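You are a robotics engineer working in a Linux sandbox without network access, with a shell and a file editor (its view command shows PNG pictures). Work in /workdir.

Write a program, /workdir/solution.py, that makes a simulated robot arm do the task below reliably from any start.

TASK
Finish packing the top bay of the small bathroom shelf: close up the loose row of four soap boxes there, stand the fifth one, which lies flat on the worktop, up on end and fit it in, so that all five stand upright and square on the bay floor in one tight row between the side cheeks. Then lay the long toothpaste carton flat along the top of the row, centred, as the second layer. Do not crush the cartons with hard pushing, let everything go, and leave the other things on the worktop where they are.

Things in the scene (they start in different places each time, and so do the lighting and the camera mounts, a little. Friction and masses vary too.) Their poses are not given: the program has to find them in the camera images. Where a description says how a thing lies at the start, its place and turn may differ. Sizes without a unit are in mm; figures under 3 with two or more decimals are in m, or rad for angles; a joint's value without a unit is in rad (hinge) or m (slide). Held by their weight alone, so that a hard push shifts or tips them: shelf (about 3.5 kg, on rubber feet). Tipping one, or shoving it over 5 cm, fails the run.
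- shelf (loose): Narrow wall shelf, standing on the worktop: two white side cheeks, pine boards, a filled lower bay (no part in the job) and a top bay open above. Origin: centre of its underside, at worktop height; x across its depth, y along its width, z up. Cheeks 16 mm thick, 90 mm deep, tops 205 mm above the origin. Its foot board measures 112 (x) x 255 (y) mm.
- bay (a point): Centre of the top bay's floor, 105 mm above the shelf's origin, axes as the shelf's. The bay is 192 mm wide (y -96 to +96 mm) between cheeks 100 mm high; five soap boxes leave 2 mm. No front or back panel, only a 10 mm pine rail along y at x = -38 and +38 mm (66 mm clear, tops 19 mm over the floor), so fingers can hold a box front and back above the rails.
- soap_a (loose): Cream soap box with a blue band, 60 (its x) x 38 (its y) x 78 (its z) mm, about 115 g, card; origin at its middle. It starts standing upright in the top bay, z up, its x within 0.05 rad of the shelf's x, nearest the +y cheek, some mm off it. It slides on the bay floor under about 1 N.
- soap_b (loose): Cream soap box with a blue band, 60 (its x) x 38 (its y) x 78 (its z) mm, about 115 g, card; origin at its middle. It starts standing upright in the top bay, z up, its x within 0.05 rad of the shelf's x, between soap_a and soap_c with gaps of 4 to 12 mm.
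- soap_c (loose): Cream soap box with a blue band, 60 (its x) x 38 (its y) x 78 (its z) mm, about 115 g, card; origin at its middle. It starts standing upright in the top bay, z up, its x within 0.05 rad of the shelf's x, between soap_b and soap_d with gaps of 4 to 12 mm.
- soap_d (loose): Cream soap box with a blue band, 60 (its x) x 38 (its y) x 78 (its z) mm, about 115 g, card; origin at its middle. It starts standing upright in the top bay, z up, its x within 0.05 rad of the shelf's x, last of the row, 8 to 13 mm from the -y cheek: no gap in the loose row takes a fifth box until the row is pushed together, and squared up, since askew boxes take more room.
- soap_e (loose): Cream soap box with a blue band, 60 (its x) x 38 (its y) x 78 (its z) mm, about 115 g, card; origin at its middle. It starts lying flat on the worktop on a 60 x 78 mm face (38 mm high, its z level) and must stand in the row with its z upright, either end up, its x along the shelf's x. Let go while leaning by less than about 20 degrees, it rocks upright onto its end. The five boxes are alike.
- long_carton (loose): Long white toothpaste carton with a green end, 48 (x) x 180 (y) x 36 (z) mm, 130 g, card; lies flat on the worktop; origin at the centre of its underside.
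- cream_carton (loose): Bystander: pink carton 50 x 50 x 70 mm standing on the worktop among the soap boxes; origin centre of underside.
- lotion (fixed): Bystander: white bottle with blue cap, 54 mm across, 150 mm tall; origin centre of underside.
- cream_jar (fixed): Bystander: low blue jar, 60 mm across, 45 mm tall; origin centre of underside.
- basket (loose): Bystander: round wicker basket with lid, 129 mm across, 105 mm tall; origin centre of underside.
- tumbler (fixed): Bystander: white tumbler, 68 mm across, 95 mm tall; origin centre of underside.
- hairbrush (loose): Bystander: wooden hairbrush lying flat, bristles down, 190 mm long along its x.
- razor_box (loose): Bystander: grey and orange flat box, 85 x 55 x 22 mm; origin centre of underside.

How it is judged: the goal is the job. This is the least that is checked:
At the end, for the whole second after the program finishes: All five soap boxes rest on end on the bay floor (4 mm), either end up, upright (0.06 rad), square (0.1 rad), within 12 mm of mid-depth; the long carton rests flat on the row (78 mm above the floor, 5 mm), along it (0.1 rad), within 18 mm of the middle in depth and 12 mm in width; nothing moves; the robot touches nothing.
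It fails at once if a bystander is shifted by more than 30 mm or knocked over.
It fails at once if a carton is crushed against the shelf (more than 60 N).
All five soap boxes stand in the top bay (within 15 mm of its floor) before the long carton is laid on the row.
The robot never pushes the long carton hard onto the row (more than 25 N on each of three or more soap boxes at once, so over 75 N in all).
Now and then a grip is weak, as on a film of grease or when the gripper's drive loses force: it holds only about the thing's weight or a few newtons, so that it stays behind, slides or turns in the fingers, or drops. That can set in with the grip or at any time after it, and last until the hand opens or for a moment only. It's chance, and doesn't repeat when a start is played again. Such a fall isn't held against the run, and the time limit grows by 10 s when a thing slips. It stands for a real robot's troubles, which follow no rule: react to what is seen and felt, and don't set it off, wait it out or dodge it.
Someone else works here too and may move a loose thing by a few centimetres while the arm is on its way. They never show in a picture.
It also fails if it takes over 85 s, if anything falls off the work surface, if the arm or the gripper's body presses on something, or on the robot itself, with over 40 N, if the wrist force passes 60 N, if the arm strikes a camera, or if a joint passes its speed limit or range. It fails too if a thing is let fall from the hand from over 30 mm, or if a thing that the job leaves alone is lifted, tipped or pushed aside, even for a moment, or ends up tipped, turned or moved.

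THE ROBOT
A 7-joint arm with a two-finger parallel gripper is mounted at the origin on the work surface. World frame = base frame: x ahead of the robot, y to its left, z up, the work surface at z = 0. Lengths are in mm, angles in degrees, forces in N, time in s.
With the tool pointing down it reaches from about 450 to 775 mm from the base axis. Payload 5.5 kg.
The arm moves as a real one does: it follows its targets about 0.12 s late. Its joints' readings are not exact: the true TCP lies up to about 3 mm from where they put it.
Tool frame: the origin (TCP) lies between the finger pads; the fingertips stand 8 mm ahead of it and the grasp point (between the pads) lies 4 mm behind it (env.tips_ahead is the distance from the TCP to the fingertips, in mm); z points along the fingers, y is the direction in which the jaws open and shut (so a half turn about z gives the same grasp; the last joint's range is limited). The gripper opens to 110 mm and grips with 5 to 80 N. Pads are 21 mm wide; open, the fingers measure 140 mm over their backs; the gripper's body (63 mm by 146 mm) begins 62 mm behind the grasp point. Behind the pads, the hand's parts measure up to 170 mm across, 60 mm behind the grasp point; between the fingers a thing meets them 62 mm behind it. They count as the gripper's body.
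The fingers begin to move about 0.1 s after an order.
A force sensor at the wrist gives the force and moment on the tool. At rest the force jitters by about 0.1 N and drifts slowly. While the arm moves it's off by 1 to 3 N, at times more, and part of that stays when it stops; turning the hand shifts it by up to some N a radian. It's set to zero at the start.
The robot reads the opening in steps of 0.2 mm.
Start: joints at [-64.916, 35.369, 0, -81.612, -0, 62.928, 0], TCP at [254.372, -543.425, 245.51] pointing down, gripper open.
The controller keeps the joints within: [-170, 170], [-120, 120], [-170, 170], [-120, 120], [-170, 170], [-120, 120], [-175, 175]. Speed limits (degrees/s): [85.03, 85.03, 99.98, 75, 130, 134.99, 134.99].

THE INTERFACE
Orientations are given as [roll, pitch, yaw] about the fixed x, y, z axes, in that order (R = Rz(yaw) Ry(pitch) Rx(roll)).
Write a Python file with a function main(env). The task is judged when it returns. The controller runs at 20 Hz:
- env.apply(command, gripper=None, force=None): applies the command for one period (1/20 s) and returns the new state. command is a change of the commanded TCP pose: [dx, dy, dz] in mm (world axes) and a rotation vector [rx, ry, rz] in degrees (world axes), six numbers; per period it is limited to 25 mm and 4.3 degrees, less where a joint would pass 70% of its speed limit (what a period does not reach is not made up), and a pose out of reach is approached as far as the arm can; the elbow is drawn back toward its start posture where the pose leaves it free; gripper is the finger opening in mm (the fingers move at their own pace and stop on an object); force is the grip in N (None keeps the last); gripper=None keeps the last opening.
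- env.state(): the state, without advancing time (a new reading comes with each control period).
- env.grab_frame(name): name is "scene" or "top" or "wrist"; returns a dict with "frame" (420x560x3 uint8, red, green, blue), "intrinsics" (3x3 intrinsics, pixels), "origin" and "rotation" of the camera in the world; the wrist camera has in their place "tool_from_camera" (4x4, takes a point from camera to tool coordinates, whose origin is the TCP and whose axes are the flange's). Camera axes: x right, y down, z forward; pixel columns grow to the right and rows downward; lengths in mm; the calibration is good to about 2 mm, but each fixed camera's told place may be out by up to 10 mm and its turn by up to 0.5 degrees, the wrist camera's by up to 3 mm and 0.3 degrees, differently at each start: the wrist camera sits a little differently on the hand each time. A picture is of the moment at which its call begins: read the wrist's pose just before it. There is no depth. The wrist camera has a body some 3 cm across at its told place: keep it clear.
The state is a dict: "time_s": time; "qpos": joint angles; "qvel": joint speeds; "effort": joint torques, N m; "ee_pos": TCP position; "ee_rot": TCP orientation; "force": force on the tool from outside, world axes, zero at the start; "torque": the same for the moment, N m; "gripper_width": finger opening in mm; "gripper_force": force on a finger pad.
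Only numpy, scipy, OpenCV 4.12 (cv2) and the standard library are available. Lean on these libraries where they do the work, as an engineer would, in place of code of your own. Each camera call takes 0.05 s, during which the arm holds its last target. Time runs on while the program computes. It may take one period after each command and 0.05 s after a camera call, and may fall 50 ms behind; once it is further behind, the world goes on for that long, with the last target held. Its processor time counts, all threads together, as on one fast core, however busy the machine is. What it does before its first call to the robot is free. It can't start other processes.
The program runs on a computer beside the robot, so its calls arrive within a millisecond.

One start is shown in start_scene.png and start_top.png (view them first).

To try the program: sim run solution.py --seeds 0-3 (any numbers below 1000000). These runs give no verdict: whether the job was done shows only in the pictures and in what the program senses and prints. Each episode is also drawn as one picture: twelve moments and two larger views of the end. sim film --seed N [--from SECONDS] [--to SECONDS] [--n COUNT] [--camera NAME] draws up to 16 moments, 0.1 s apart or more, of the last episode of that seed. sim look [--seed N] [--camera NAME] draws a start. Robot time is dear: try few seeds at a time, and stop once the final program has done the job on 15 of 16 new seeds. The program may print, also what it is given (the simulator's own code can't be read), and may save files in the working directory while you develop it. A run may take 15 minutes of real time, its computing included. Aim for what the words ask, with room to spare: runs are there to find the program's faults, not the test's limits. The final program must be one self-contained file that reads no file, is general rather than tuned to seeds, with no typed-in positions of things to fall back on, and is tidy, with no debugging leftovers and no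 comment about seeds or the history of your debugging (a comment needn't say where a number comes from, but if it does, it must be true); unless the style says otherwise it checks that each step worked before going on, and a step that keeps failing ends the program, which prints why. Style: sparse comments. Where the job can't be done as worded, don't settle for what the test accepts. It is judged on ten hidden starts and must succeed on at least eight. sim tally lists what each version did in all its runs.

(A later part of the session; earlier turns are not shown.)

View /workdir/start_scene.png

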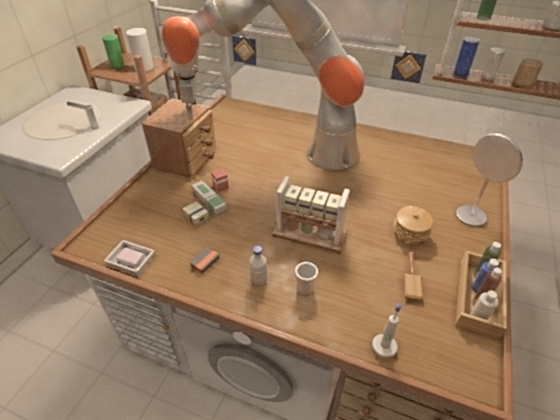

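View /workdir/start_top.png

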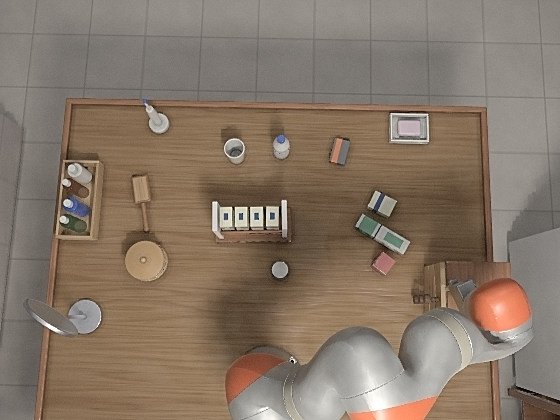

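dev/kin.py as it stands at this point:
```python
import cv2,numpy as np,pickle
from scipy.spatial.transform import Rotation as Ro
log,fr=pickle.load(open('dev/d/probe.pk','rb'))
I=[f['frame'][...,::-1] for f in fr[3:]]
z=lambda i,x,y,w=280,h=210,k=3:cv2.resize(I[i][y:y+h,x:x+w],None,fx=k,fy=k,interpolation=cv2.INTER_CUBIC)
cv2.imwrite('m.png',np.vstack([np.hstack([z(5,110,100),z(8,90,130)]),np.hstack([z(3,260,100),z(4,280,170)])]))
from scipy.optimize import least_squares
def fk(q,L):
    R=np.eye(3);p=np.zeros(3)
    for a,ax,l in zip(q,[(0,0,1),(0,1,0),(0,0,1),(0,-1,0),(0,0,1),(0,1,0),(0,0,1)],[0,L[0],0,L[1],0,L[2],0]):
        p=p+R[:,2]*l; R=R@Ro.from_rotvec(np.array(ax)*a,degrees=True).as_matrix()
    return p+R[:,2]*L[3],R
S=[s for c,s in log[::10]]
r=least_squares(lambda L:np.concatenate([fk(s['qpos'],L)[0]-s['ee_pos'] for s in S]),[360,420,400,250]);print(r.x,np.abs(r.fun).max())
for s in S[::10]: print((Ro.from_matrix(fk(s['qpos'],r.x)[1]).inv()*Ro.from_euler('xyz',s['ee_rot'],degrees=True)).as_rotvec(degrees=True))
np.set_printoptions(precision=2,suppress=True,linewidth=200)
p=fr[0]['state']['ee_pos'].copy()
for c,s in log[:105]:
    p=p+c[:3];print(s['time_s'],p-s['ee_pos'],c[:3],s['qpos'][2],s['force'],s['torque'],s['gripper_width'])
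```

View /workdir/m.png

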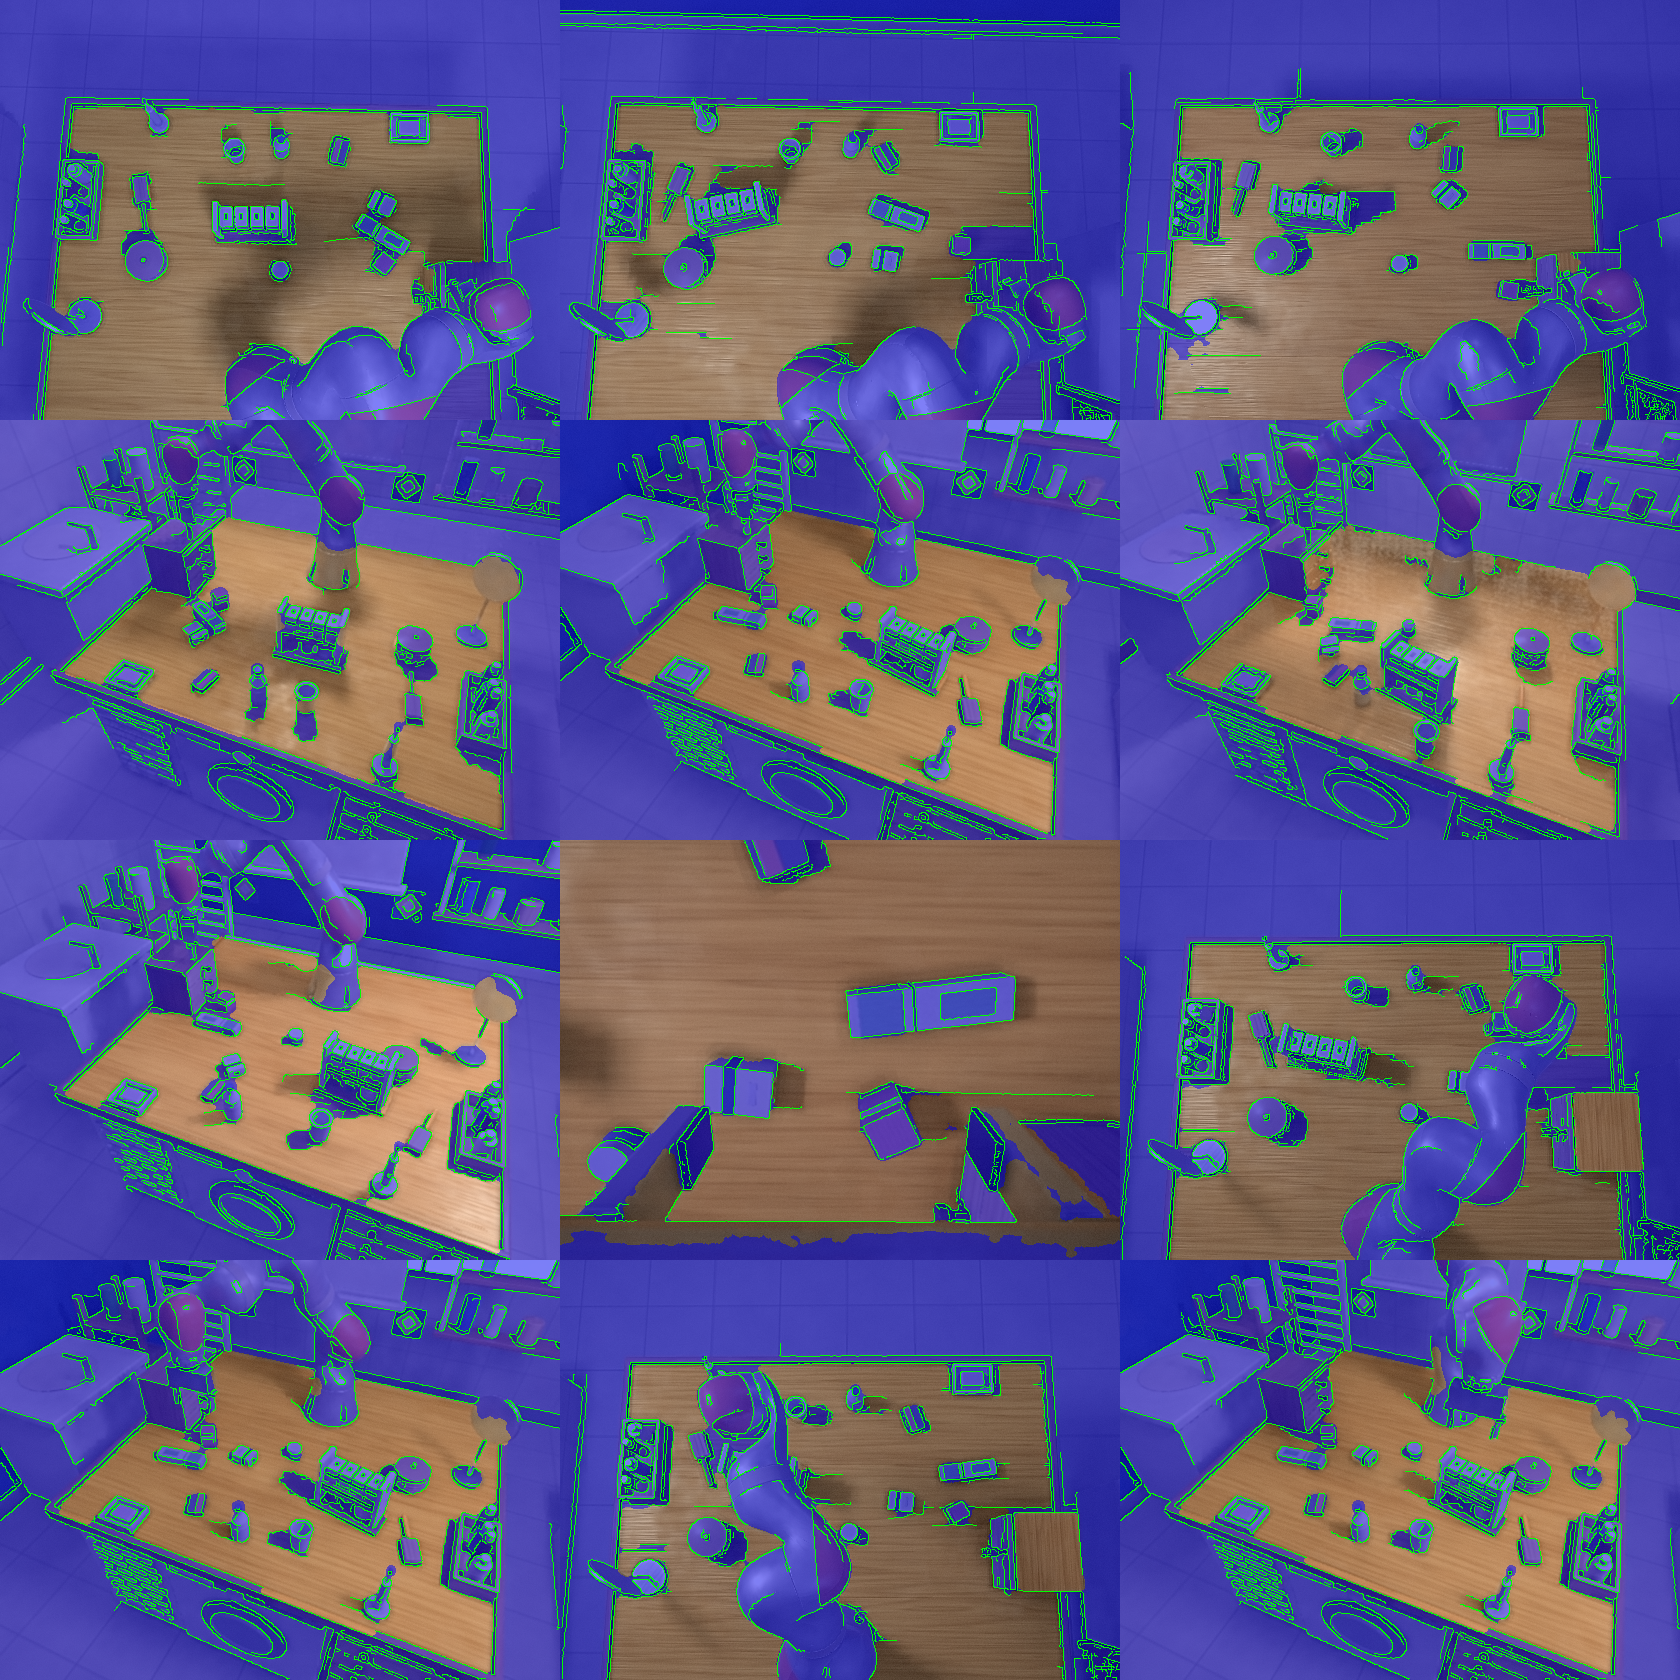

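```bash
cd /workdir; cat > dev/p1.py <<'E'
"""Pack the top bay of the shelf: close the row, add the fifth soap box, lay the carton on top.

A pose is (x, y, z, yaw, tilt) in mm and degrees: z axis down, turned by yaw about the vertical,
then tilted about its own y. Boxes use the tool's axes: sizes are (length, gripped width, height).
The shelf's x runs along the row, towards the cheek at which the gap is made.
"""
from collections import namedtuple
from itertools import product

import cv2
import numpy as np
from scipy.ndimage import uniform_filter1d
from scipy.optimize import least_squares
from scipy.spatial.transform import Rotation

cv2.setNumThreads(1)

SOAP_FLAT, SOAP_SIDE, SOAP_END = (78, 60, 38), (78, 38, 60), (38, 60, 78)
SOAP = (SOAP_FLAT, SOAP_SIDE, SOAP_END)
CARTON = (180, 48, 36)
FLOOR, ROW_TOP, CHEEK_TOP, BAY_HALF = 105, 183, 205, 96
PITCH = SOAP_END[0]
CLOSED_ROW = -BAY_HALF + PITCH * (np.arange(4) + 0.5)
SLOT = BAY_HALF - PITCH / 2 - 1
CORNERS = np.array(list(product((-0.5, 0.5), repeat=3)))

Box = namedtuple("Box", "size pose")


class Failure(Exception):
    """The job cannot go on."""


class Setback(Exception):
    """A step went wrong and may be tried again."""


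# ---------------------------------------------------------------- geometry

def rotation(pose):
    yaw, tilt = np.radians(np.moveaxis(np.asarray(pose, float)[..., 3:], -1, 0))
    c, s, ct, st = np.cos(yaw), np.sin(yaw), np.cos(tilt), np.sin(tilt)
    rows = [c * ct, s, c * st, s * ct, -c, s * st, st, 0 * c, -ct]
    return np.stack(rows, -1).reshape(*yaw.shape, 3, 3)


def to_world(pose, points):
    return np.asarray(points, float) @ rotation(pose).T + pose[:3]


def to_local(pose, points):
    return (np.asarray(points, float) - pose[:3]) @ rotation(pose)


def moved(pose, x=0.0, y=0.0, z=0.0, tilt=0.0):
    """The pose shifted along its own axes, then tilted."""
    return np.r_[to_world(pose, (x, y, z)), pose[3], pose[4] + tilt]


def raised(pose, height):
    return pose + np.array([0, 0, height, 0, 0])


def wrap(angle, period=360):
    return (angle + period / 2) % period - period / 2


def corners(box):
    return to_world(box.pose, CORNERS * box.size)


def outside(box, points):
    """Horizontal distance of points from a resting box."""
    excess = np.abs(to_local(box.pose, points))[..., :2] - np.array(box.size[:2]) / 2
    return np.linalg.norm(np.maximum(excess, 0), axis=-1)


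def cheeks(shelf):
    return [Box((16, 90, 100), moved(shelf, x=side * (BAY_HALF + 8), z=-155)) for side in (-1, 1)]


def in_row(shelf, x):
    return Box(SOAP_END, moved(shelf, x=x, z=-(FLOOR + ROW_TOP) / 2))


def shelf_outline(shelf):
    return Box((255, 112, CHEEK_TOP), raised(shelf, CHEEK_TOP / 2))


class Grid:
    """A raster on a horizontal plane: columns along x, rows along y."""

    def __init__(self, low, high, cell):
        self.low, self.cell = np.array(low, float), cell
        self.size = tuple(int(n) for n in (np.array(high) - self.low) / cell + 1)

    def index(self, points):
        ij = np.rint((points[..., :2] - self.low) / self.cell).astype(int)
        return np.clip(ij[..., 1], 0, self.size[1] - 1), np.clip(ij[..., 0], 0, self.size[0] - 1)

    def points(self, z=0.0):
        x, y = np.meshgrid(*(self.low[k] + self.cell * np.arange(self.size[k]) for k in (0, 1)))
        return np.dstack([x, y, np.full_like(x, z)])


def disc(radius):
    return cv2.getStructuringElement(cv2.MORPH_ELLIPSE, (2 * int(radius) + 1,) * 2)


WORKTOP = Grid((0, -750), (1000, 750), 5)


# ---------------------------------------------------------------- vision

class View:
    """A calibrated picture with its colour classes; `blockers` are boxes that hide part of it."""

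    def __init__(self, frame, intrinsics, axes, eye, blockers=()):
        self.eye, self.blockers = eye, list(blockers)
        self.matrix = intrinsics @ axes.T
        self.focal = intrinsics[0, 0]
        self.image = cv2.GaussianBlur(frame.astype(np.float32), (0, 0), 0.8)
        red, self.light, blue = cv2.split(cv2.log(self.image + 8))
        self.red, self.hue = red - self.light, 2 * self.light - red - blue
        red_sample, hue_sample = self.red[::4, ::4], self.hue[::4, ::4]
        wood = (red_sample > 0.15) & (red_sample < 0.4)
        self.wood_red, self.wood_hue = np.median(red_sample[wood]), np.median(hue_sample[wood])
        self.pale = np.clip((self.wood_red - 0.11 - self.red) / 0.05, -1, 1)
        self.green = (self.red < -0.06) & (self.hue > 0.2)
        self.blue = (blue - red > 0.15) & (self.hue < 0.1)

    def project(self, points):
        ray = (points - self.eye) @ self.matrix.T
        return ray[..., :2] / np.maximum(ray[..., 2:], 1e-3)

    def on_plane(self, pixels, z):
        ray = np.c_[pixels, np.ones(len(pixels))] @ np.linalg.inv(self.matrix).T
        return self.eye + ray * (z - self.eye[2]) / ray[:, 2:]

    def silhouette(self, boxes, grow=0):
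        mask = np.zeros(self.pale.shape, np.uint8)
        for box in boxes:
            pixels = np.clip(self.project(corners(box)), -5000, 5000)
            cv2.fillConvexPoly(mask, cv2.convexHull(np.rint(pixels).astype(np.int32)), 1)
        return cv2.dilate(mask, disc(grow)) > 0

    def rectify(self, image, grid, z, border=0):
        plane = np.c_[[grid.cell, 0, 0], [0, grid.cell, 0], np.r_[grid.low, z] - self.eye]
        return cv2.warpPerspective(image.astype(np.float32), self.matrix @ plane, grid.size,
                                   flags=cv2.INTER_LINEAR | cv2.WARP_INVERSE_MAP, borderValue=border)

    def sample(self, image, pixels):
        return cv2.remap(image, pixels.astype(np.float32), None, cv2.INTER_LINEAR,
                         borderMode=cv2.BORDER_REPLICATE)

    def sees(self, points, others=()):
        pixels = self.project(points)
        seen = np.all((pixels > 3) & (pixels < np.array(self.pale.shape[::-1]) - 4), axis=-1)
        for size, pose in self.blockers + list(others):
            eye = to_local(pose, self.eye)
            ray = to_local(pose, points) - eye + 1e-9
            a, b = ((sign * np.array(size) / 2 - eye) / ray for sign in (-1, 1))
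            seen &= np.minimum(a, b).max(-1) > np.minimum(np.maximum(a, b).min(-1), 0.99)
        return seen

    def not_wood(self):
        return ((self.red < 0.55 * self.wood_red) | (self.red > self.wood_red + 0.11)
                | (np.abs(self.hue - self.wood_hue) > 0.08))

    def cluttered(self):
        """All but the open worktop; wooden things are told from it by their outlines."""
        dx, dy = (np.int16(125 * cv2.Sobel(self.light, -1, *order)) for order in ((1, 0), (0, 1)))
        edges = cv2.Canny(dx, dy, 50, 90, L2gradient=True) > 0
        bare = cv2.erode(np.uint8(~(self.not_wood() | edges)), disc(3))
        _, labels, stats, _ = cv2.connectedComponentsWithStats(bare, connectivity=4)
        area = np.r_[0, stats[1:, cv2.CC_STAT_AREA]]
        return 1 - cv2.dilate(np.uint8(area > 0.15 * area.max())[labels], disc(3))


def edge_samples(segments):
    """Points along segments, clear of their ends, and a second point for each one's direction."""
    pairs = []
    for a, b in np.asarray(segments, float):
        length = np.linalg.norm(b - a)
        along = np.linspace(3, length - 3, max(3, int(length / 3)))[:, None]
        pairs.append([a + (b - a) * (along + ahead) / length for ahead in (0, 1)])
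    return np.concatenate(pairs, axis=1)


def visible_edges(box, eye, top_only=False):
    half, eye = np.array(box.size) / 2, to_local(box.pose, eye)
    segments = []
    for a, b in product(CORNERS * box.size, repeat=2):
        shared = a == b
        if shared.sum() != 2 or a.sum() > b.sum() or (top_only and max(a[2], b[2]) > 0):
            continue
        facing = (eye * np.sign(a) - half)[shared]
        # A face seen almost edge-on blurs its two edges into one.
        if facing.max() > 0.06 * np.linalg.norm(eye):
            segments.append((a, b))
    return edge_samples(segments)


def fit_edges(view, model, spread, reach=5.0, others=()):
    """Fit model(change) -> edge samples to the picture; returns the change and the share matched."""
    spread = np.array(spread, float)
    change = np.zeros(len(spread))
    for span in (reach, reach / 2, 1.5, 1.0):
        points, ahead = model(change)
        seen = view.sees(points, others)
        if seen.sum() < 12:
            return change, 0.0
        pixels = view.project(points[seen])
        along = view.project(ahead[seen]) - pixels
        along /= np.linalg.norm(along, axis=1, keepdims=True)
        normal = along[:, ::-1] * (1, -1)
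        width = max(2.0, span * view.focal / np.linalg.norm(points.mean(0) - view.eye))
        steps = np.arange(-np.ceil(width) - 1.5, np.ceil(width) + 1.6, 0.5)
        lines = pixels[:, None] + steps[:, None] * normal[:, None]
        profile = sum(view.sample(view.image, lines + k * along[:, None]) for k in (-2, 0, 2)) / 3
        slope = np.linalg.norm(profile[:, 2:] - profile[:, :-2], axis=2)
        peak = (slope[:, 1:-1] >= slope[:, 2:]) & (slope[:, 1:-1] > slope[:, :-2])
        merit = peak * np.sqrt(slope[:, 1:-1]) * np.exp(-0.5 * (steps[2:-2] / width) ** 2)
        rows, best = np.arange(len(pixels)), merit.argmax(1)
        left, mid, right = (slope[rows, best + k] for k in range(3))
        found = peak[rows, best] & (mid > 6)
        offset = steps[best + 2] + 0.25 * (right - left) / np.maximum(2 * mid - left - right, 1e-3)
        target = pixels + offset[:, None] * normal
        weight = found * np.sqrt(np.minimum(mid / 30, 1))

        def misses(x):
            return np.sum((view.project(model(x)[0][seen]) - target) * normal, axis=1)

        change = least_squares(lambda x: np.r_[weight * misses(x), x / spread], change,
                               loss="soft_l1" if span > 2 else "cauchy", f_scale=0.7,
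                               ftol=1e-3, xtol=1e-3, max_nfev=12).x
    return change, float(np.mean(found & (np.abs(misses(change)) < 1.5)))


def fit_resting(view, box, others=()):
    samples = visible_edges(box, view.eye)

    def pose(d):
        return box.pose + (d[0], d[1], 0, d[2], 0)

    change, match = fit_edges(view, lambda d: to_world(pose(d), samples), (20, 20, 20), 5, others)
    return Box(box.size, pose(change)), match


def fit_held(view, tool, size, hold):
    """Refine (x, z, tilt) of a box between the pads."""
    def pose(d):
        return moved(tool, x=hold[0] + d[0], z=hold[1] + d[1], tilt=hold[2] + d[2])

    samples = visible_edges(Box(size, pose((0, 0, 0))), view.eye)
    change, match = fit_edges(view, lambda d: to_world(pose(d), samples), (10, 10, 10), 3)
    return hold + change, match


def top_faces(view, image, size, support, grid, count):
    """The best places and turns for a box's top face in an image that is 1 on it and -1 off it."""
    z = support + size[2]
    flat = view.rectify(image * ~view.silhouette(view.blockers), grid, z)
    radius = int((np.hypot(*size[:2]) / 2 + 10) / grid.cell)
    kernel_points = Grid([-radius * grid.cell] * 2, [radius * grid.cell] * 2, grid.cell).points()
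    yaws = np.arange(0, 180, 5 if size == CARTON else 10)
    scores = []
    for yaw in yaws:
        distance = outside(Box(size, np.array([0, 0, 0, yaw, 0.0])), kernel_points)
        inner, ring = distance == 0, (distance > 2) & (distance < 10)
        scores.append(cv2.filter2D(flat, -1, np.float32(inner / inner.sum() - ring / ring.sum()) / 2))
    score, turn = np.max(scores, axis=0), np.argmax(scores, axis=0)
    rows, cols = np.nonzero((score == cv2.dilate(score, disc(20 / grid.cell))) & (score > 0.35))
    found = [(score[r, c], Box(size, np.r_[grid.low + grid.cell * np.array([c, r]),
                                           z - size[2] / 2, yaws[turn[r, c]], 0]))
             for r, c in zip(rows, cols)]
    return sorted(found, key=lambda item: -item[0])[:count]


def colours_fit(view, box):
    lid = Box((box.size[0] - 6, box.size[1] - 6, 0), raised(box.pose, box.size[2] / 2))
    face = view.silhouette([lid]) & ~view.silhouette(view.blockers)
    if face.sum() < 50 or view.pale[face].mean() < 0.4:
        return False
    if box.size == CARTON:
        return view.green[face].mean() > 0.12
    return view.green[face].mean() < 0.03 and np.percentile(view.hue[face], 65) > CREAM_HUE


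CREAM_HUE = 0.085


def survey(view, sizes, shelf):
    """Rough pose of a carton on the worktop, from the top camera."""
    grid = Grid((200, -560), (880, 620), 4)
    found = [item for size in sizes for item in top_faces(view, view.pale, size, 0, grid, 12)]
    for _, box in sorted(found, key=lambda item: -item[0]):
        if outside(shelf_outline(shelf), box.pose[:3]) > 5 and colours_fit(view, box):
            return box
    return None


def locate(view, sizes, near, radius, support=0, avoid=()):
    """Exact pose of a resting carton around a point, from the wrist camera."""
    reach = radius + max(sizes[0]) / 2 + 10
    grid = Grid(near[:2] - reach, near[:2] + reach, 2.5)
    best, best_merit = None, 0
    for size in sizes:
        for score, box in top_faces(view, view.pale, size, support, grid, 2):
            if any(outside(other, box.pose[:3]) == 0 for other in avoid):
                continue
            box, match = fit_resting(view, box)
            if match > 0.55 and score + match > best_merit and colours_fit(view, box):
                best, best_merit = box, score + match
    return best


def labels(view):
    """Centres of the blue labels on pale faces, taken to lie at the height of the row's top."""
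    count, blobs, stats, centres = cv2.connectedComponentsWithStats(np.uint8(view.blue))
    hidden = view.silhouette(view.blockers)
    found = []
    for k in range(1, count):
        x, y, w, h, area = stats[k]
        if area < 6:
            continue
        centre = view.on_plane(centres[k:k + 1], ROW_TOP)[0]
        square = view.project(centre + 10 * np.array([(0, 0, 0), (1, 0, 0), (0, 1, 0)]))
        area_mm = area * 100 / abs(np.linalg.det(square[1:] - square[0]))
        angles = np.radians(np.arange(0, 360, 30))
        ring = centre + 16 * np.c_[np.cos(angles), np.sin(angles), 0 * angles]
        pixels = view.project(ring)[None]
        cream = (view.sample(view.pale, pixels) > 0) & (view.sample(view.hue, pixels) > CREAM_HUE - 0.04)
        whole = min(x, y) > 0 and not hidden[y:y + h, x:x + w][blobs[y:y + h, x:x + w] == k].any()
        if 100 < area_mm < 450 and whole and cream.mean() > 0.7:
            found.append(centre)
    return np.array(found).reshape(-1, 3)


def row_pose(points):
    """Pose on the worktop under a row of points, with x towards the robot's right of it."""
    centre = points.mean(0)
    direction = np.linalg.svd(points - centre)[2][0]
    bearing = np.degrees(np.arctan2(centre[1], centre[0]))
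    yaw = np.degrees(np.arctan2(direction[1], direction[0]))
    return np.r_[centre[:2], 0, bearing + 270 + wrap(yaw - bearing - 270, 180), 0]


def survey_shelf(view):
    points = labels(view)
    for point in points:
        group = points[np.linalg.norm(points - point, axis=1) < 110]
        if len(group) >= 3:
            return row_pose(group)
    raise Failure("the top camera does not show the row of soap boxes")


def locate_shelf(view, prior):
    """Shelf pose and the places of the labels along its row, from the wrist camera; or None."""
    points = labels(view)
    points = points[np.all(np.abs(to_local(prior, points)[:, :2]) < (150, 60), axis=1)]
    if not len(points):
        return None
    shelf = prior.copy()
    if len(points) > 2:
        shelf[3] += wrap(row_pose(points)[3] - prior[3], 180)
    shelf = moved(shelf, y=np.median(to_local(shelf, points)[:, 1]))
    places = to_local(shelf, points)[:, 0]

    # Slide along the row until the cheeks' outer edges part white from wood.
    shifts = np.arange(places.max() - 81, places.min() + 81)
    if not len(shifts):
        return None
    rim = np.array([(side, y) for side in (-1, 1) for y in np.linspace(-38, 38, 12)])
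    sides = []
    for out in (BAY_HALF + 12, BAY_HALF + 20):
        local = np.c_[rim[:, 0] * out, rim[:, 1], np.full(len(rim), -CHEEK_TOP)]
        sides.append(to_world(shelf, local + shifts[:, None, None] * (1, 0, 0)))
    inner, outer = (view.sample(view.light, view.project(p)) + 0.3 * view.sample(view.pale, view.project(p))
                    for p in sides)
    contrast = np.sum((inner - outer) * (view.sees(sides[0]) & view.sees(sides[1])), axis=1)
    shelf = moved(shelf, x=shifts[uniform_filter1d(contrast, 7).argmax()])

    samples = np.concatenate([to_local(shelf, to_world(c.pose, visible_edges(c, view.eye, True)))
                              for c in cheeks(shelf)], axis=1)
    change, match = fit_edges(view, lambda d: to_world(shelf + np.r_[d, 0], samples), (20, 20, 0.5, 10))
    if match < 0.5:
        return None
    shelf = shelf + np.r_[change, 0]
    points = view.on_plane(view.project(points), ROW_TOP + shelf[2])
    return shelf, np.sort(to_local(shelf, points)[:, 0])


def hand_blockers(tool, opening):
    fingers = [Box((24, 18, 76), moved(tool, y=side * (opening / 2 + 7.5), z=-28.5)) for side in (-1, 1)]
    return fingers + [Box((44, 170, 10), moved(tool, z=-71))]


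def camera_error(view, tool, opening):
    """How far the open fingers appear from where they are, in tool axes."""
    segments = []
    for side in (-1, 1):
        y = side * opening / 2
        segments += [((-10.5, y, 8), (10.5, y, 8)), ((-10.5, y, 8), (-10.5, y + side * 15, 8))]
    samples = edge_samples(segments)
    change, match = fit_edges(view, lambda d: to_world(tool, samples + d), (5, 5, 5), 4)
    return change if match > 0.7 else np.zeros(3)
E
cat > dev/util.py <<'E'
import pickle,sys,time
def mkview(f,err=np.zeros(3),block=True):
    if 'origin' in f: return View(f['frame'],f['intrinsics'],Rotation.from_euler('xyz',f['rotation'],degrees=True).as_matrix(),f['origin']),None
    s=f['state'];R=Rotation.from_euler('xyz',s['ee_rot'],degrees=True).as_matrix();T=f['tool_from_camera']
    tool=np.r_[s['ee_pos'],np.degrees(np.arctan2(R[0,1],-R[1,1]))%360,np.degrees(np.arctan2(R[2,0],-R[2,2]))]
    return View(f['frame'],f['intrinsics'],R@T[:3,:3],s['ee_pos']+R@(T[:3,3]-err),hand_blockers(tool,s['gripper_width']) if block else []),tool
def draw(v,boxes,k=2):
    im=cv2.resize(np.uint8(v.image[...,::-1]),None,fx=k,fy=k,interpolation=cv2.INTER_CUBIC)
    for b in boxes:
        if b is None: continue
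        P=to_world(b.pose,visible_edges(b,v.eye))[0]
        for u in v.project(P[v.sees(P)]): cv2.circle(im,tuple(np.rint(((u+.5)*k-.5)*4).astype(int)),3,(0,0,255),-1,cv2.LINE_AA,2)
    return im
np.set_printoptions(precision=2,suppress=True,linewidth=170)
E
cat > dev/t1.py <<'E'
exec(open('dev/p1.py').read());exec(open('dev/util.py').read())
log,fr=pickle.load(open('dev/d/probe.pk','rb'))
v,_=mkview(fr[0]);t=time.time();sh=survey_shelf(v);e=survey(v,SOAP[:1],sh);c=survey(v,[CARTON],sh);print(sh,e,c,time.time()-t)
for f in fr:
    if f['name']=='wrist':
        v,tool=mkview(f,block=False);print('cam',camera_error(v,tool,f['state']['gripper_width']),v.wood_red,v.wood_hue)
v,tool=mkview(fr[2],block=False);err=camera_error(v,tool,110.6)
out=[]
for i in(3,6,7):
    v,_=mkview(fr[i],err);t=time.time();a=locate(v,SOAP,e.pose,60);b=locate(v,[CARTON],c.pose,60);print(a,b,time.time()-t);out.append(draw(v,[a,b]))
for i in(8,11,12):
    v,_=mkview(fr[i],err);t=time.time();r=locate_shelf(v,sh);print(r,time.time()-t);out.append(draw(v,cheeks(r[0])+[in_row(r[0],x) for x in r[1]] if r else []))
cv2.imwrite('m.png',cv2.resize(np.vstack([np.hstack(out[:3]),np.hstack(out[3:])]),None,fx=.6,fy=.6,interpolation=cv2.INTER_AREA))
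for n in ['start_top.png']+[f'pics/look_{i}.png' for i in range(1,7)]:
    v,_=mkview(dict(fr[0],frame=cv2.imread(n)[...,::-1]));sh=survey_shelf(v);e=survey(v,SOAP,sh);c=survey(v,[CARTON],sh);print(n,len(labels(v)),sh,e,c)
    for b in(e,c):
        if b: m=v.silhouette([Box((b.size[0]-6,b.size[1]-6,0),raised(b.pose,19))])&~v.green; print('   ',np.percentile(v.hue[m],65),np.median(v.red[m]),v.wood_red,end='')
    print()
E
python3 dev/t1.py
```

View /workdir/m.png

```text
Traceback (most recent call last):
  File "/workdir/dev/t1.py", line 3, in <module>
    v,_=mkview(fr[0]);t=time.time();sh=survey_shelf(v);e=survey(v,SOAP[:1],sh);c=survey(v,[CARTON],sh);print(sh,e,c,time.time()-t)
                                       ~~~~~~~~~~~~^^^
  File "<string>", line 355, in survey_shelf
Failure: the top camera does not show the row of soap boxes
```

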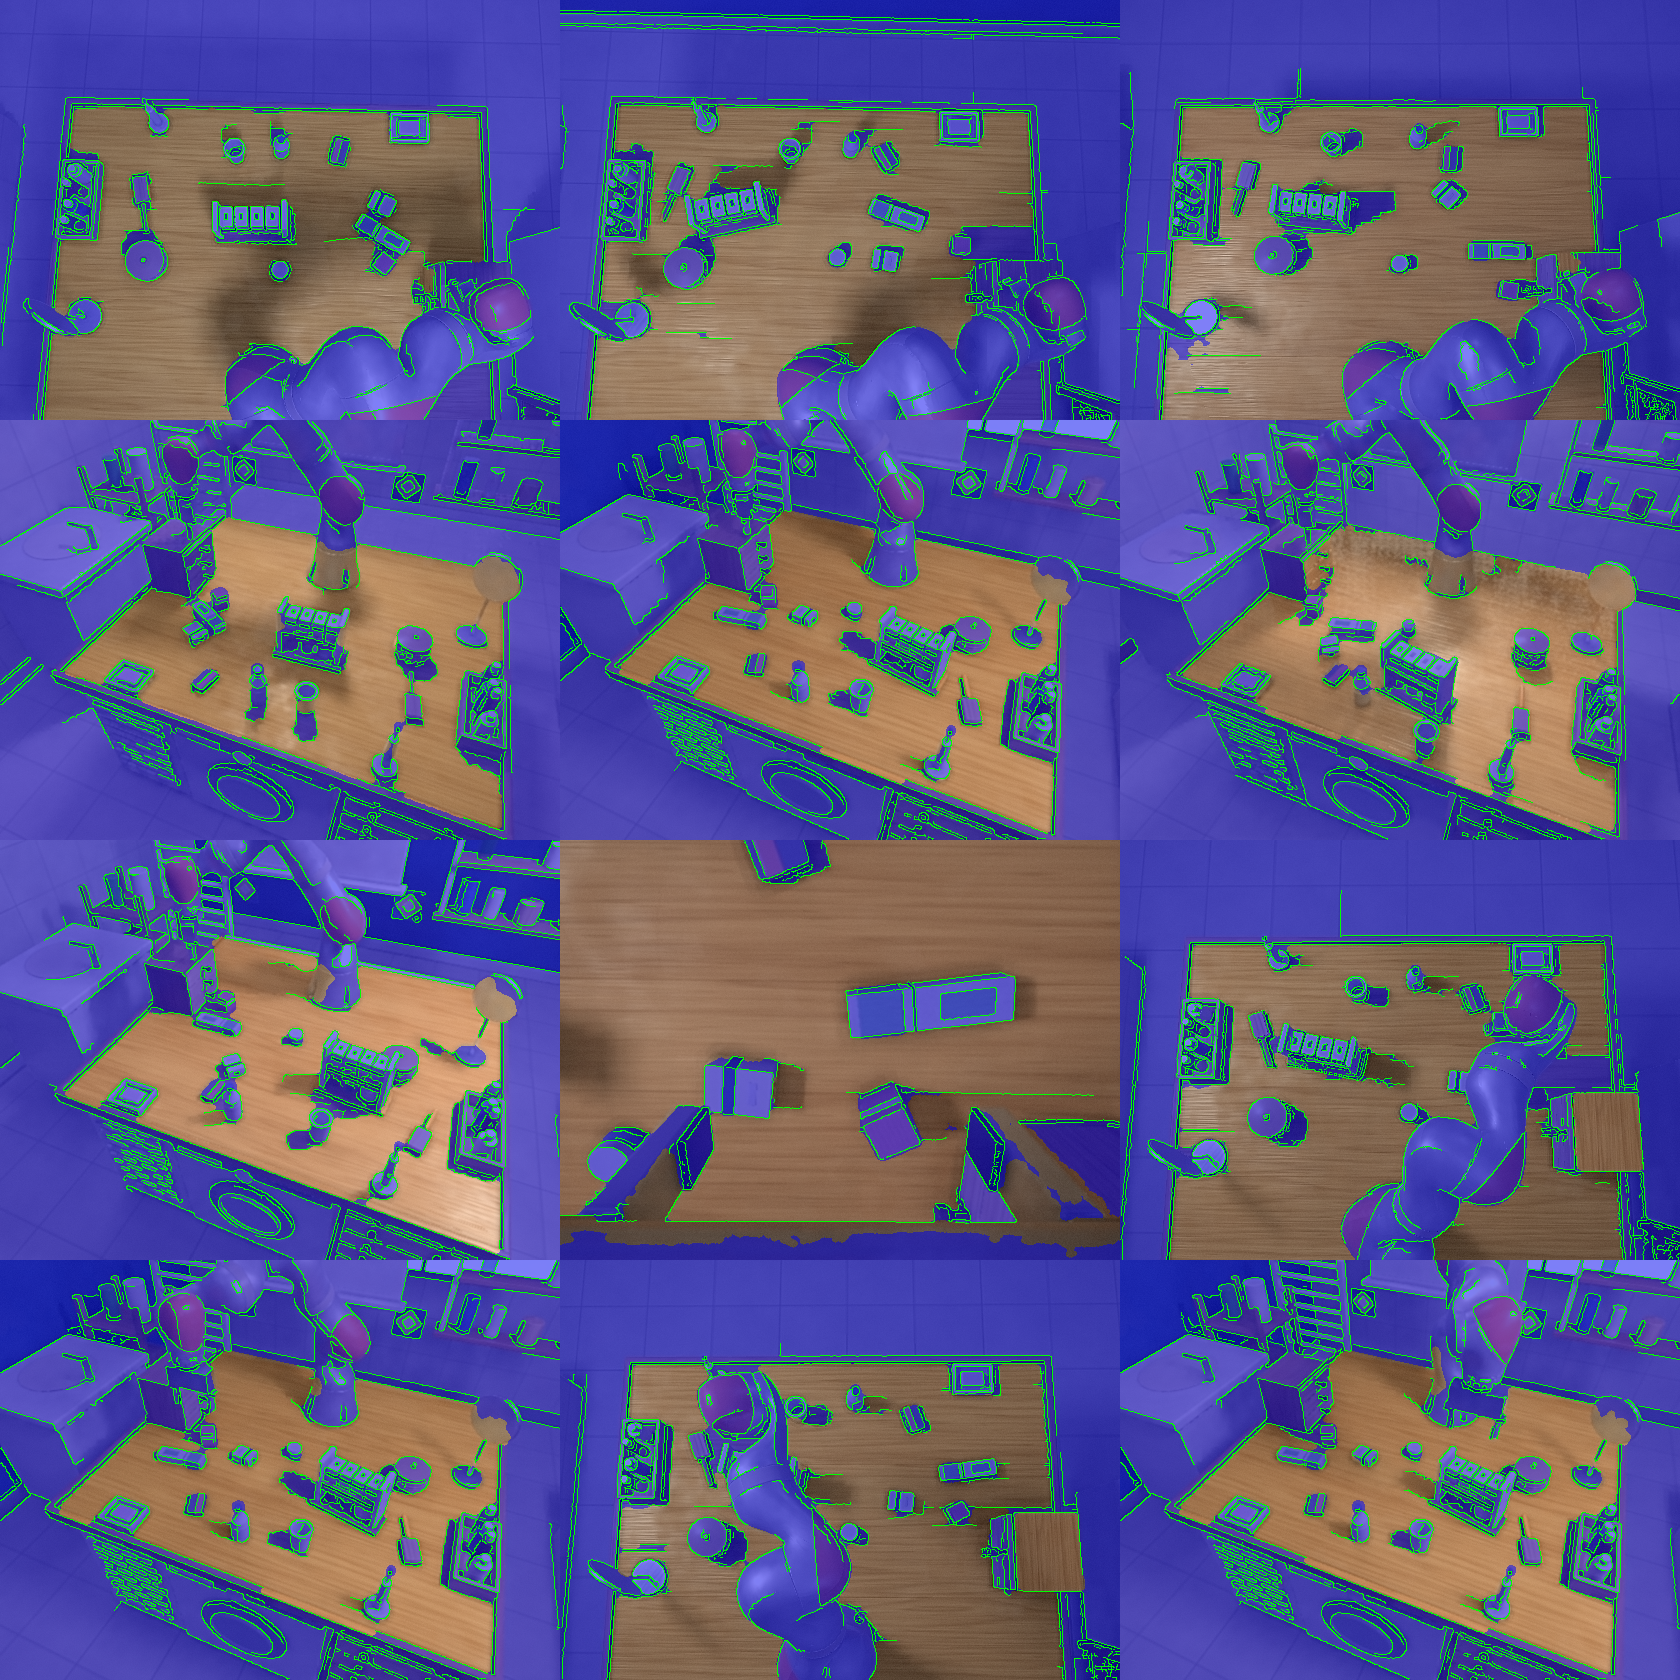

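```bash
cd /workdir; python3 - <<'E'
s=open('dev/p1.py').read()
a=s.index('def row_pose');b=s.index('def locate_shelf')
s=s[:a]+'''def survey_shelf(view):
    """Rough pose of the shelf from the top camera, with the gap's end to the robot's right."""
    for _, row in top_faces(view, ROW_OUTLINE, 0, REACHABLE, 4):
        if colours_fit(view, row):
            return np.r_[row.pose[:2], 0, 270 + wrap(row.pose[3] - 270, 180), 0]
    raise Failure("the top camera does not show the row of soap boxes")


'''+s[b:]
s=s.replace('''        shelf[3] += wrap(row_pose(points)[3] - prior[3], 180)
''','''        shelf[3] += np.degrees(np.arctan(np.polyfit(*to_local(prior, points).T[:2], 1)[0])) * -1
''').replace('shelf[3] += np.degrees(np.arctan(np.polyfit(*to_local(prior, points).T[:2], 1)[0])) * -1','shelf[3] -= np.degrees(np.arctan(np.polyfit(*to_local(prior, points).T[:2], 1)[0]))')
s=s.replace('top_faces(view, view.pale, ','top_faces(view, ').replace('def top_faces(view, image, ','def top_faces(view, ').replace('view.rectify(image * ~','view.rectify(view.pale * ~')
s=s.replace("for a box's top face in an image that is 1 on it and -1 off it","for a box's pale top face, with their scores")
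s=s.replace('5 if size == CARTON else 10','5 if size[0] > 100 else 10')
s=s.replace('''    grid = Grid((200, -560), (880, 620), 4)
''','').replace('size, 0, grid, 12','size, 0, REACHABLE, 12')
s=s.replace('''WORKTOP = Grid((0, -750), (1000, 750), 5)
''','''WORKTOP = Grid((0, -750), (1000, 750), 5)
REACHABLE = Grid((200, -560), (880, 580), 4)
''').replace('CARTON = (180, 48, 36)\n','CARTON = (180, 48, 36)\nROW_OUTLINE = (226, 68, 183)\n')
open('dev/p1.py','w').write(s)
E
rm m.png; python3 dev/t1.py
```

```text
Traceback (most recent call last):
  File "/workdir/dev/t1.py", line 3, in <module>
    v,_=mkview(fr[0]);t=time.time();sh=survey_shelf(v);e=survey(v,SOAP[:1],sh);c=survey(v,[CARTON],sh);print(sh,e,c,time.time()-t)
                                       ~~~~~~~~~~~~^^^
  File "<string>", line 346, in survey_shelf
Failure: the top camera does not show the row of soap boxes
```

```bash
cd /workdir; cat > dev/t2.py <<'E'
exec(open('dev/p1.py').read());exec(open('dev/util.py').read())
log,fr=pickle.load(open('dev/d/probe.pk','rb'))
for n in ['start_top.png']+[f'pics/look_{i}.png' for i in range(1,7)]:
    v,_=mkview(dict(fr[0],frame=cv2.imread(n)[...,::-1]));print(n,v.wood_red,v.wood_hue)
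    for size,k in((ROW_OUTLINE,2),(CARTON,2),(SOAP_FLAT,7)):
      for sc,b in top_faces(v,size,0,REACHABLE,k):
        m=v.silhouette([Box((b.size[0]-6,b.size[1]-6,0),raised(b.pose,b.size[2]/2))])
        print('  ',size[0],'%.2f'%sc,b.pose[[0,1,3]],np.array([v.pale[m].mean(),v.green[m].mean(),v.blue[m].mean(),np.median(v.red[m])]),np.percentile(v.hue[m],[50,65,80])*100,np.median(v.image[m],axis=0))
E
python3 dev/t2.py
```

```text
start_top.png 0.19415975 0.05365324
   226 0.71 [504.  76.  90.] [0.8  0.   0.03 0.02] [6.11 7.06 7.95] [191.77 188.05 174.16]
   226 0.66 [504. 104.  90.] [0.64 0.   0.03 0.02] [6.17 7.05 7.94] [185.87 183.18 169.9 ]
   180 0.77 [ 472. -344.   60.] [ 0.99  0.45  0.   -0.07] [14.7  28.23 33.73] [118.74 131.83 119.56]
   180 0.47 [ 864. -484.    0.] [0.46 0.   0.   0.04] [0.39 0.85 1.04] [147.08 133.12 127.94]
   78 0.89 [ 572. -344.   60.] [0.98 0.   0.15 0.01] [7.13 7.75 8.35] [153.43 151.6  137.49]
   78 0.80 [756. 140.   0.] [0.74 0.   0.   0.02] [2.08 2.36 2.65] [154.69 148.96 139.81]
   78 0.75 [ 496. -300.   60.] [ 0.95  0.59  0.   -0.13] [27.38 31.89 35.54] [ 92.   113.71  99.36]
   78 0.72 [768. -16.   0.] [0.55 0.   0.15 0.03] [1.23 1.48 1.89] [153.35 145.76 148.8 ]
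   78 0.69 [ 448. -384.   60.] [ 0.78  0.32  0.   -0.03] [ 8.29 17.37 29.19] [126.36 132.55 120.99]
   78 0.68 [528.  76.   0.] [0.77 0.   0.03 0.02] [6.71 7.43 8.18] [197.34 195.13 180.97]
   78 0.67 [524. 176.   0.] [0.94 0.   0.03 0.01] [5.68 6.83 7.79] [200.26 199.02 182.64]
pics/look_1.png 0.20466542 0.028909445
   226 0.72 [540. 332. 100.] [0.95 0.   0.04 0.01] [7.13 8.14 9.06] [192.76 190.7  175.61]
   226 0.56 [ 504. -200.   70.] [0.2  0.23 0.   0.03] [ 3.56  8.65 24.44] [132.45 145.91 131.22]
   180 0.74 [ 536. -196.   70.] [ 0.99  0.44  0.   -0.07] [14.32 25.8  32.21] [147.54 161.66 147.97]
   180 0.48 [ 872. -452.    0.] [0.55 0.   0.   0.03] [2.33 3.28 4.05] [126.89 118.53 111.18]
   78 0.91 [ 388. -156.   80.] [1.   0.   0.13 0.01] [7.12 7.66 8.42] [191.1  188.66 171.8 ]
   78 0.80 [756. 156.   0.] [0.78 0.   0.   0.02] [4.32 4.98 5.74] [137.35 128.93 118.06]
   78 0.75 [772. -48.   0.] [0.56 0.   0.14 0.02] [3.09 4.19 5.3 ] [149.34 143.15 143.6 ]
   78 0.75 [ 552. -148.   70.] [ 0.97  0.58  0.   -0.12] [25.18 28.93 34.29] [128.4  157.22 138.  ]
   78 0.71 [ 516. -244.   70.] [ 0.87  0.32  0.   -0.02] [ 7.86 17.5  28.37] [158.58 160.93 148.1 ]
   78 0.66 [852. 440.  90.] [0.67 0.   0.   0.01] [7.29 7.62 8.01] [161.85 160.79 148.11]
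   78 0.66 [ 200. -512.    0.] [0.92 0.   0.   0.03] [3.47 4.77 5.78] [112.72 108.74  99.28]
pics/look_2.png 0.22680283 0.013747215
   226 0.72 [540. 236.  80.] [0.92 0.   0.02 0.02] [6.97 7.9  8.71] [185.07 180.63 166.49]
   226 0.55 [ 532. -416.  100.] [0.18 0.23 0.   0.04] [ 4.63  9.2  24.74] [114.19 124.51 110.09]
   180 0.77 [ 552. -428.  100.] [ 1.    0.47  0.   -0.08] [17.49 28.39 34.08] [127.09 141.79 125.84]
   180 0.47 [ 880. -500.    5.] [0.39 0.   0.   0.06] [1.31 1.79 2.67] [129.47 122.04 114.82]
   78 0.92 [ 448. -208.   90.] [0.95 0.   0.13 0.02] [7.28 8.13 8.84] [176.69 172.65 155.65]
   78 0.80 [764. 136.   0.] [0.75 0.   0.   0.04] [1.87 2.18 2.47] [126.95 119.22 112.23]
   78 0.75 [ 544. -372.  100.] [ 0.93  0.53  0.   -0.1 ] [24.75 30.12 34.42] [114.95 138.93 120.08]
   78 0.75 [796. -60.   0.] [0.58 0.   0.12 0.06] [1.17 1.46 1.71] [130.71 118.57 116.06]
   78 0.71 [204. 580.  90.] [0.93 0.   0.   0.  ] [1.9  1.99 2.09] [200.08 199.6  195.22]
   78 0.68 [ 560. -480.  100.] [ 0.81  0.36  0.   -0.02] [ 8.91 20.91 31.38] [127.49 137.11 121.  ]
   78 0.61 [560. 240.   0.] [0.81 0.   0.03 0.02] [7.64 8.35 9.73] [177.98 173.73 159.21]
pics/look_3.png 0.20498896 0.0066404343
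   226 0.72 [644. 212.  95.] [0.9  0.   0.03 0.01] [7.17 7.99 8.58] [178.97 177.31 166.01]
   226 0.52 [ 348. -260.  100.] [0.12 0.22 0.   0.05] [ 2.74  7.82 23.81] [113.01 115.03 103.52]
   180 0.83 [ 352. -252.  100.] [ 0.99  0.44  0.   -0.07] [14.64 26.77 33.59] [128.58 142.81 128.43]
   180 0.44 [876. 244. 170.] [-0.27  0.    0.    0.16] [0.59 1.65 4.21] [140.75 119.36 101.52]
   78 0.87 [ 524. -320.   30.] [0.96 0.   0.14 0.01] [7.18 7.88 8.67] [177.45 174.99 158.67]
   78 0.75 [880. 424.  90.] [0.53 0.   0.   0.04] [3.48 3.97 4.57] [146.15 136.64 124.62]
   78 0.74 [836. 244.  90.] [0.62 0.   0.   0.05] [4.1  4.44 4.89] [116.81 112.46 100.2 ]
   78 0.72 [ 348. -204.  100.] [ 0.9   0.51  0.   -0.1 ] [22.94 29.23 34.65] [113.56 140.2  122.6 ]
   78 0.66 [ 364. -300.  100.] [ 0.73  0.35  0.   -0.03] [ 8.4  19.01 30.5 ] [122.9  137.82 122.2 ]
   78 0.64 [676. 328.   0.] [0.92 0.   0.02 0.01] [6.16 7.45 8.23] [177.8  177.24 165.32]
   78 0.62 [680. 252.   0.] [0.93 0.   0.04 0.01] [7.65 8.22 8.68] [185.34 184.03 171.25]
pics/look_4.png 0.20576072 0.0009753704
   226 0.74 [652. 120.  80.] [0.92 0.   0.03 0.02] [5.69 6.74 7.62] [183.1  179.36 167.57]
   226 0.68 [880. 580.  90.] [0.99 0.   0.   0.02] [6.68 6.81 6.96] [116.74 114.15 103.81]
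   180 0.81 [ 460. -212.  105.] [ 0.99  0.4   0.   -0.05] [11.64 23.27 29.89] [158.7  166.76 153.35]
   180 0.51 [ 880. -364.    0.] [0.5  0.   0.   0.04] [0.43 1.31 6.36] [120.91 118.09 108.2 ]
   78 0.90 [ 588. -236.   40.] [0.97 0.   0.12 0.02] [5.76 6.62 7.35] [184.43 180.76 165.62]
   78 0.74 [ 444. -164.  110.] [ 0.93  0.48  0.   -0.08] [19.99 25.5  31.36] [132.71 157.54 139.41]
   78 0.69 [820. 440.  60.] [0.69 0.   0.   0.04] [0.59 0.85 1.09] [179.02 173.25 165.81]
   78 0.68 [756. -28.   0.] [0.4  0.   0.12 0.05] [-0.78 -0.37  0.15] [124.29 115.55 116.43]
   78 0.68 [ 472. -260.  100.] [ 0.82  0.3   0.   -0.02] [ 7.19 17.12 26.84] [168.15 171.72 158.51]
   78 0.67 [848. 228.  90.] [0.61 0.   0.   0.03] [1.7  2.3  2.67] [117.51 112.66 106.24]
   78 0.66 [ 200. -504.    0.] [0.92 0.   0.   0.04] [2.77 4.04 4.86] [111.98 107.74  99.19]
pics/look_5.png 0.2184534 -0.014829159
   226 0.78 [544. 264.  85.] [0.97 0.   0.03 0.01] [7.91 8.84 9.85] [188.44 186.38 172.06]
   226 0.50 [ 400. -304.   85.] [0.04 0.21 0.   0.08] [ 0.74  5.52 21.17] [116.93 107.75  92.24]
   180 0.85 [ 416. -324.   90.] [ 0.97  0.43  0.   -0.04] [12.5  25.7  33.66] [136.55 145.41 126.68]
   180 0.52 [ 876. -452.  175.] [0.47 0.   0.   0.05] [1.86 2.7  3.94] [117.03 110.74 105.53]
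   78 0.88 [ 604. -164.   50.] [0.99 0.   0.14 0.01] [7.57 8.19 9.13] [186.22 183.3  164.29]
   78 0.78 [780. 216.   0.] [0.71 0.   0.   0.03] [3.49 4.35 5.1 ] [127.97 118.96 110.7 ]
   78 0.71 [ 416. -272.   80.] [ 0.88  0.5   0.   -0.07] [22.02 28.86 34.38] [119.04 143.74 123.94]
   78 0.71 [800. -72.   0.] [0.5  0.   0.12 0.05] [-0.34  0.49  1.58] [138.23 131.33 129.5 ]
   78 0.65 [ 416. -372.   80.] [ 0.75  0.35  0.   -0.01] [ 8.94 20.26 30.73] [131.06 141.21 124.  ]
   78 0.64 [572. 300.   0.] [0.9  0.   0.04 0.01] [7.97 8.88 9.71] [185.13 182.7  166.16]
   78 0.64 [852. 432.  90.] [0.57 0.   0.   0.04] [1.72 2.25 2.78] [150.02 140.47 131.01]
pics/look_6.png 0.21775961 0.009128571
   226 0.70 [600. 172.  85.] [0.89 0.   0.02 0.03] [7.27 8.22 9.19] [196.28 190.56 174.21]
   226 0.67 [ 880. -560.   90.] [0.96 0.   0.   0.01] [8.82 8.93 9.04] [113.08 112.03 100.98]
   180 0.81 [ 516. -272.   95.] [ 0.99  0.47  0.   -0.05] [17.13 26.05 31.01] [128.31 138.7  119.76]
   180 0.72 [ 200. -560.   90.] [0.23 0.   0.   0.06] [1.68 3.69 5.42] [114.38 101.84  93.24]
   78 0.90 [ 412. -208.   50.] [0.99 0.   0.02 0.02] [7.49 8.62 9.39] [162.57 158.34 141.56]
   78 0.74 [752. 184.   0.] [0.58 0.   0.   0.06] [1.74 1.93 2.13] [117.49 109.85  99.82]
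   78 0.74 [ 512. -220.  100.] [ 0.9   0.49  0.   -0.06] [20.82 26.6  30.92] [103.4 121.6 104.5]
   78 0.72 [756. -12.   0.] [0.56 0.   0.11 0.05] [1.54 2.1  2.6 ] [171.81 160.68 148.29]
   78 0.69 [844. 432.  90.] [0.61 0.   0.   0.04] [1.87 2.16 2.47] [179.81 171.84 161.72]
   78 0.69 [628. 176.   0.] [0.93 0.   0.02 0.02] [7.72 8.46 9.31] [197.38 192.56 174.41]
   78 0.69 [ 520. -320.  100.] [ 0.82  0.37  0.   -0.02] [11.62 20.21 29.96] [132.91 141.8  124.79]
```

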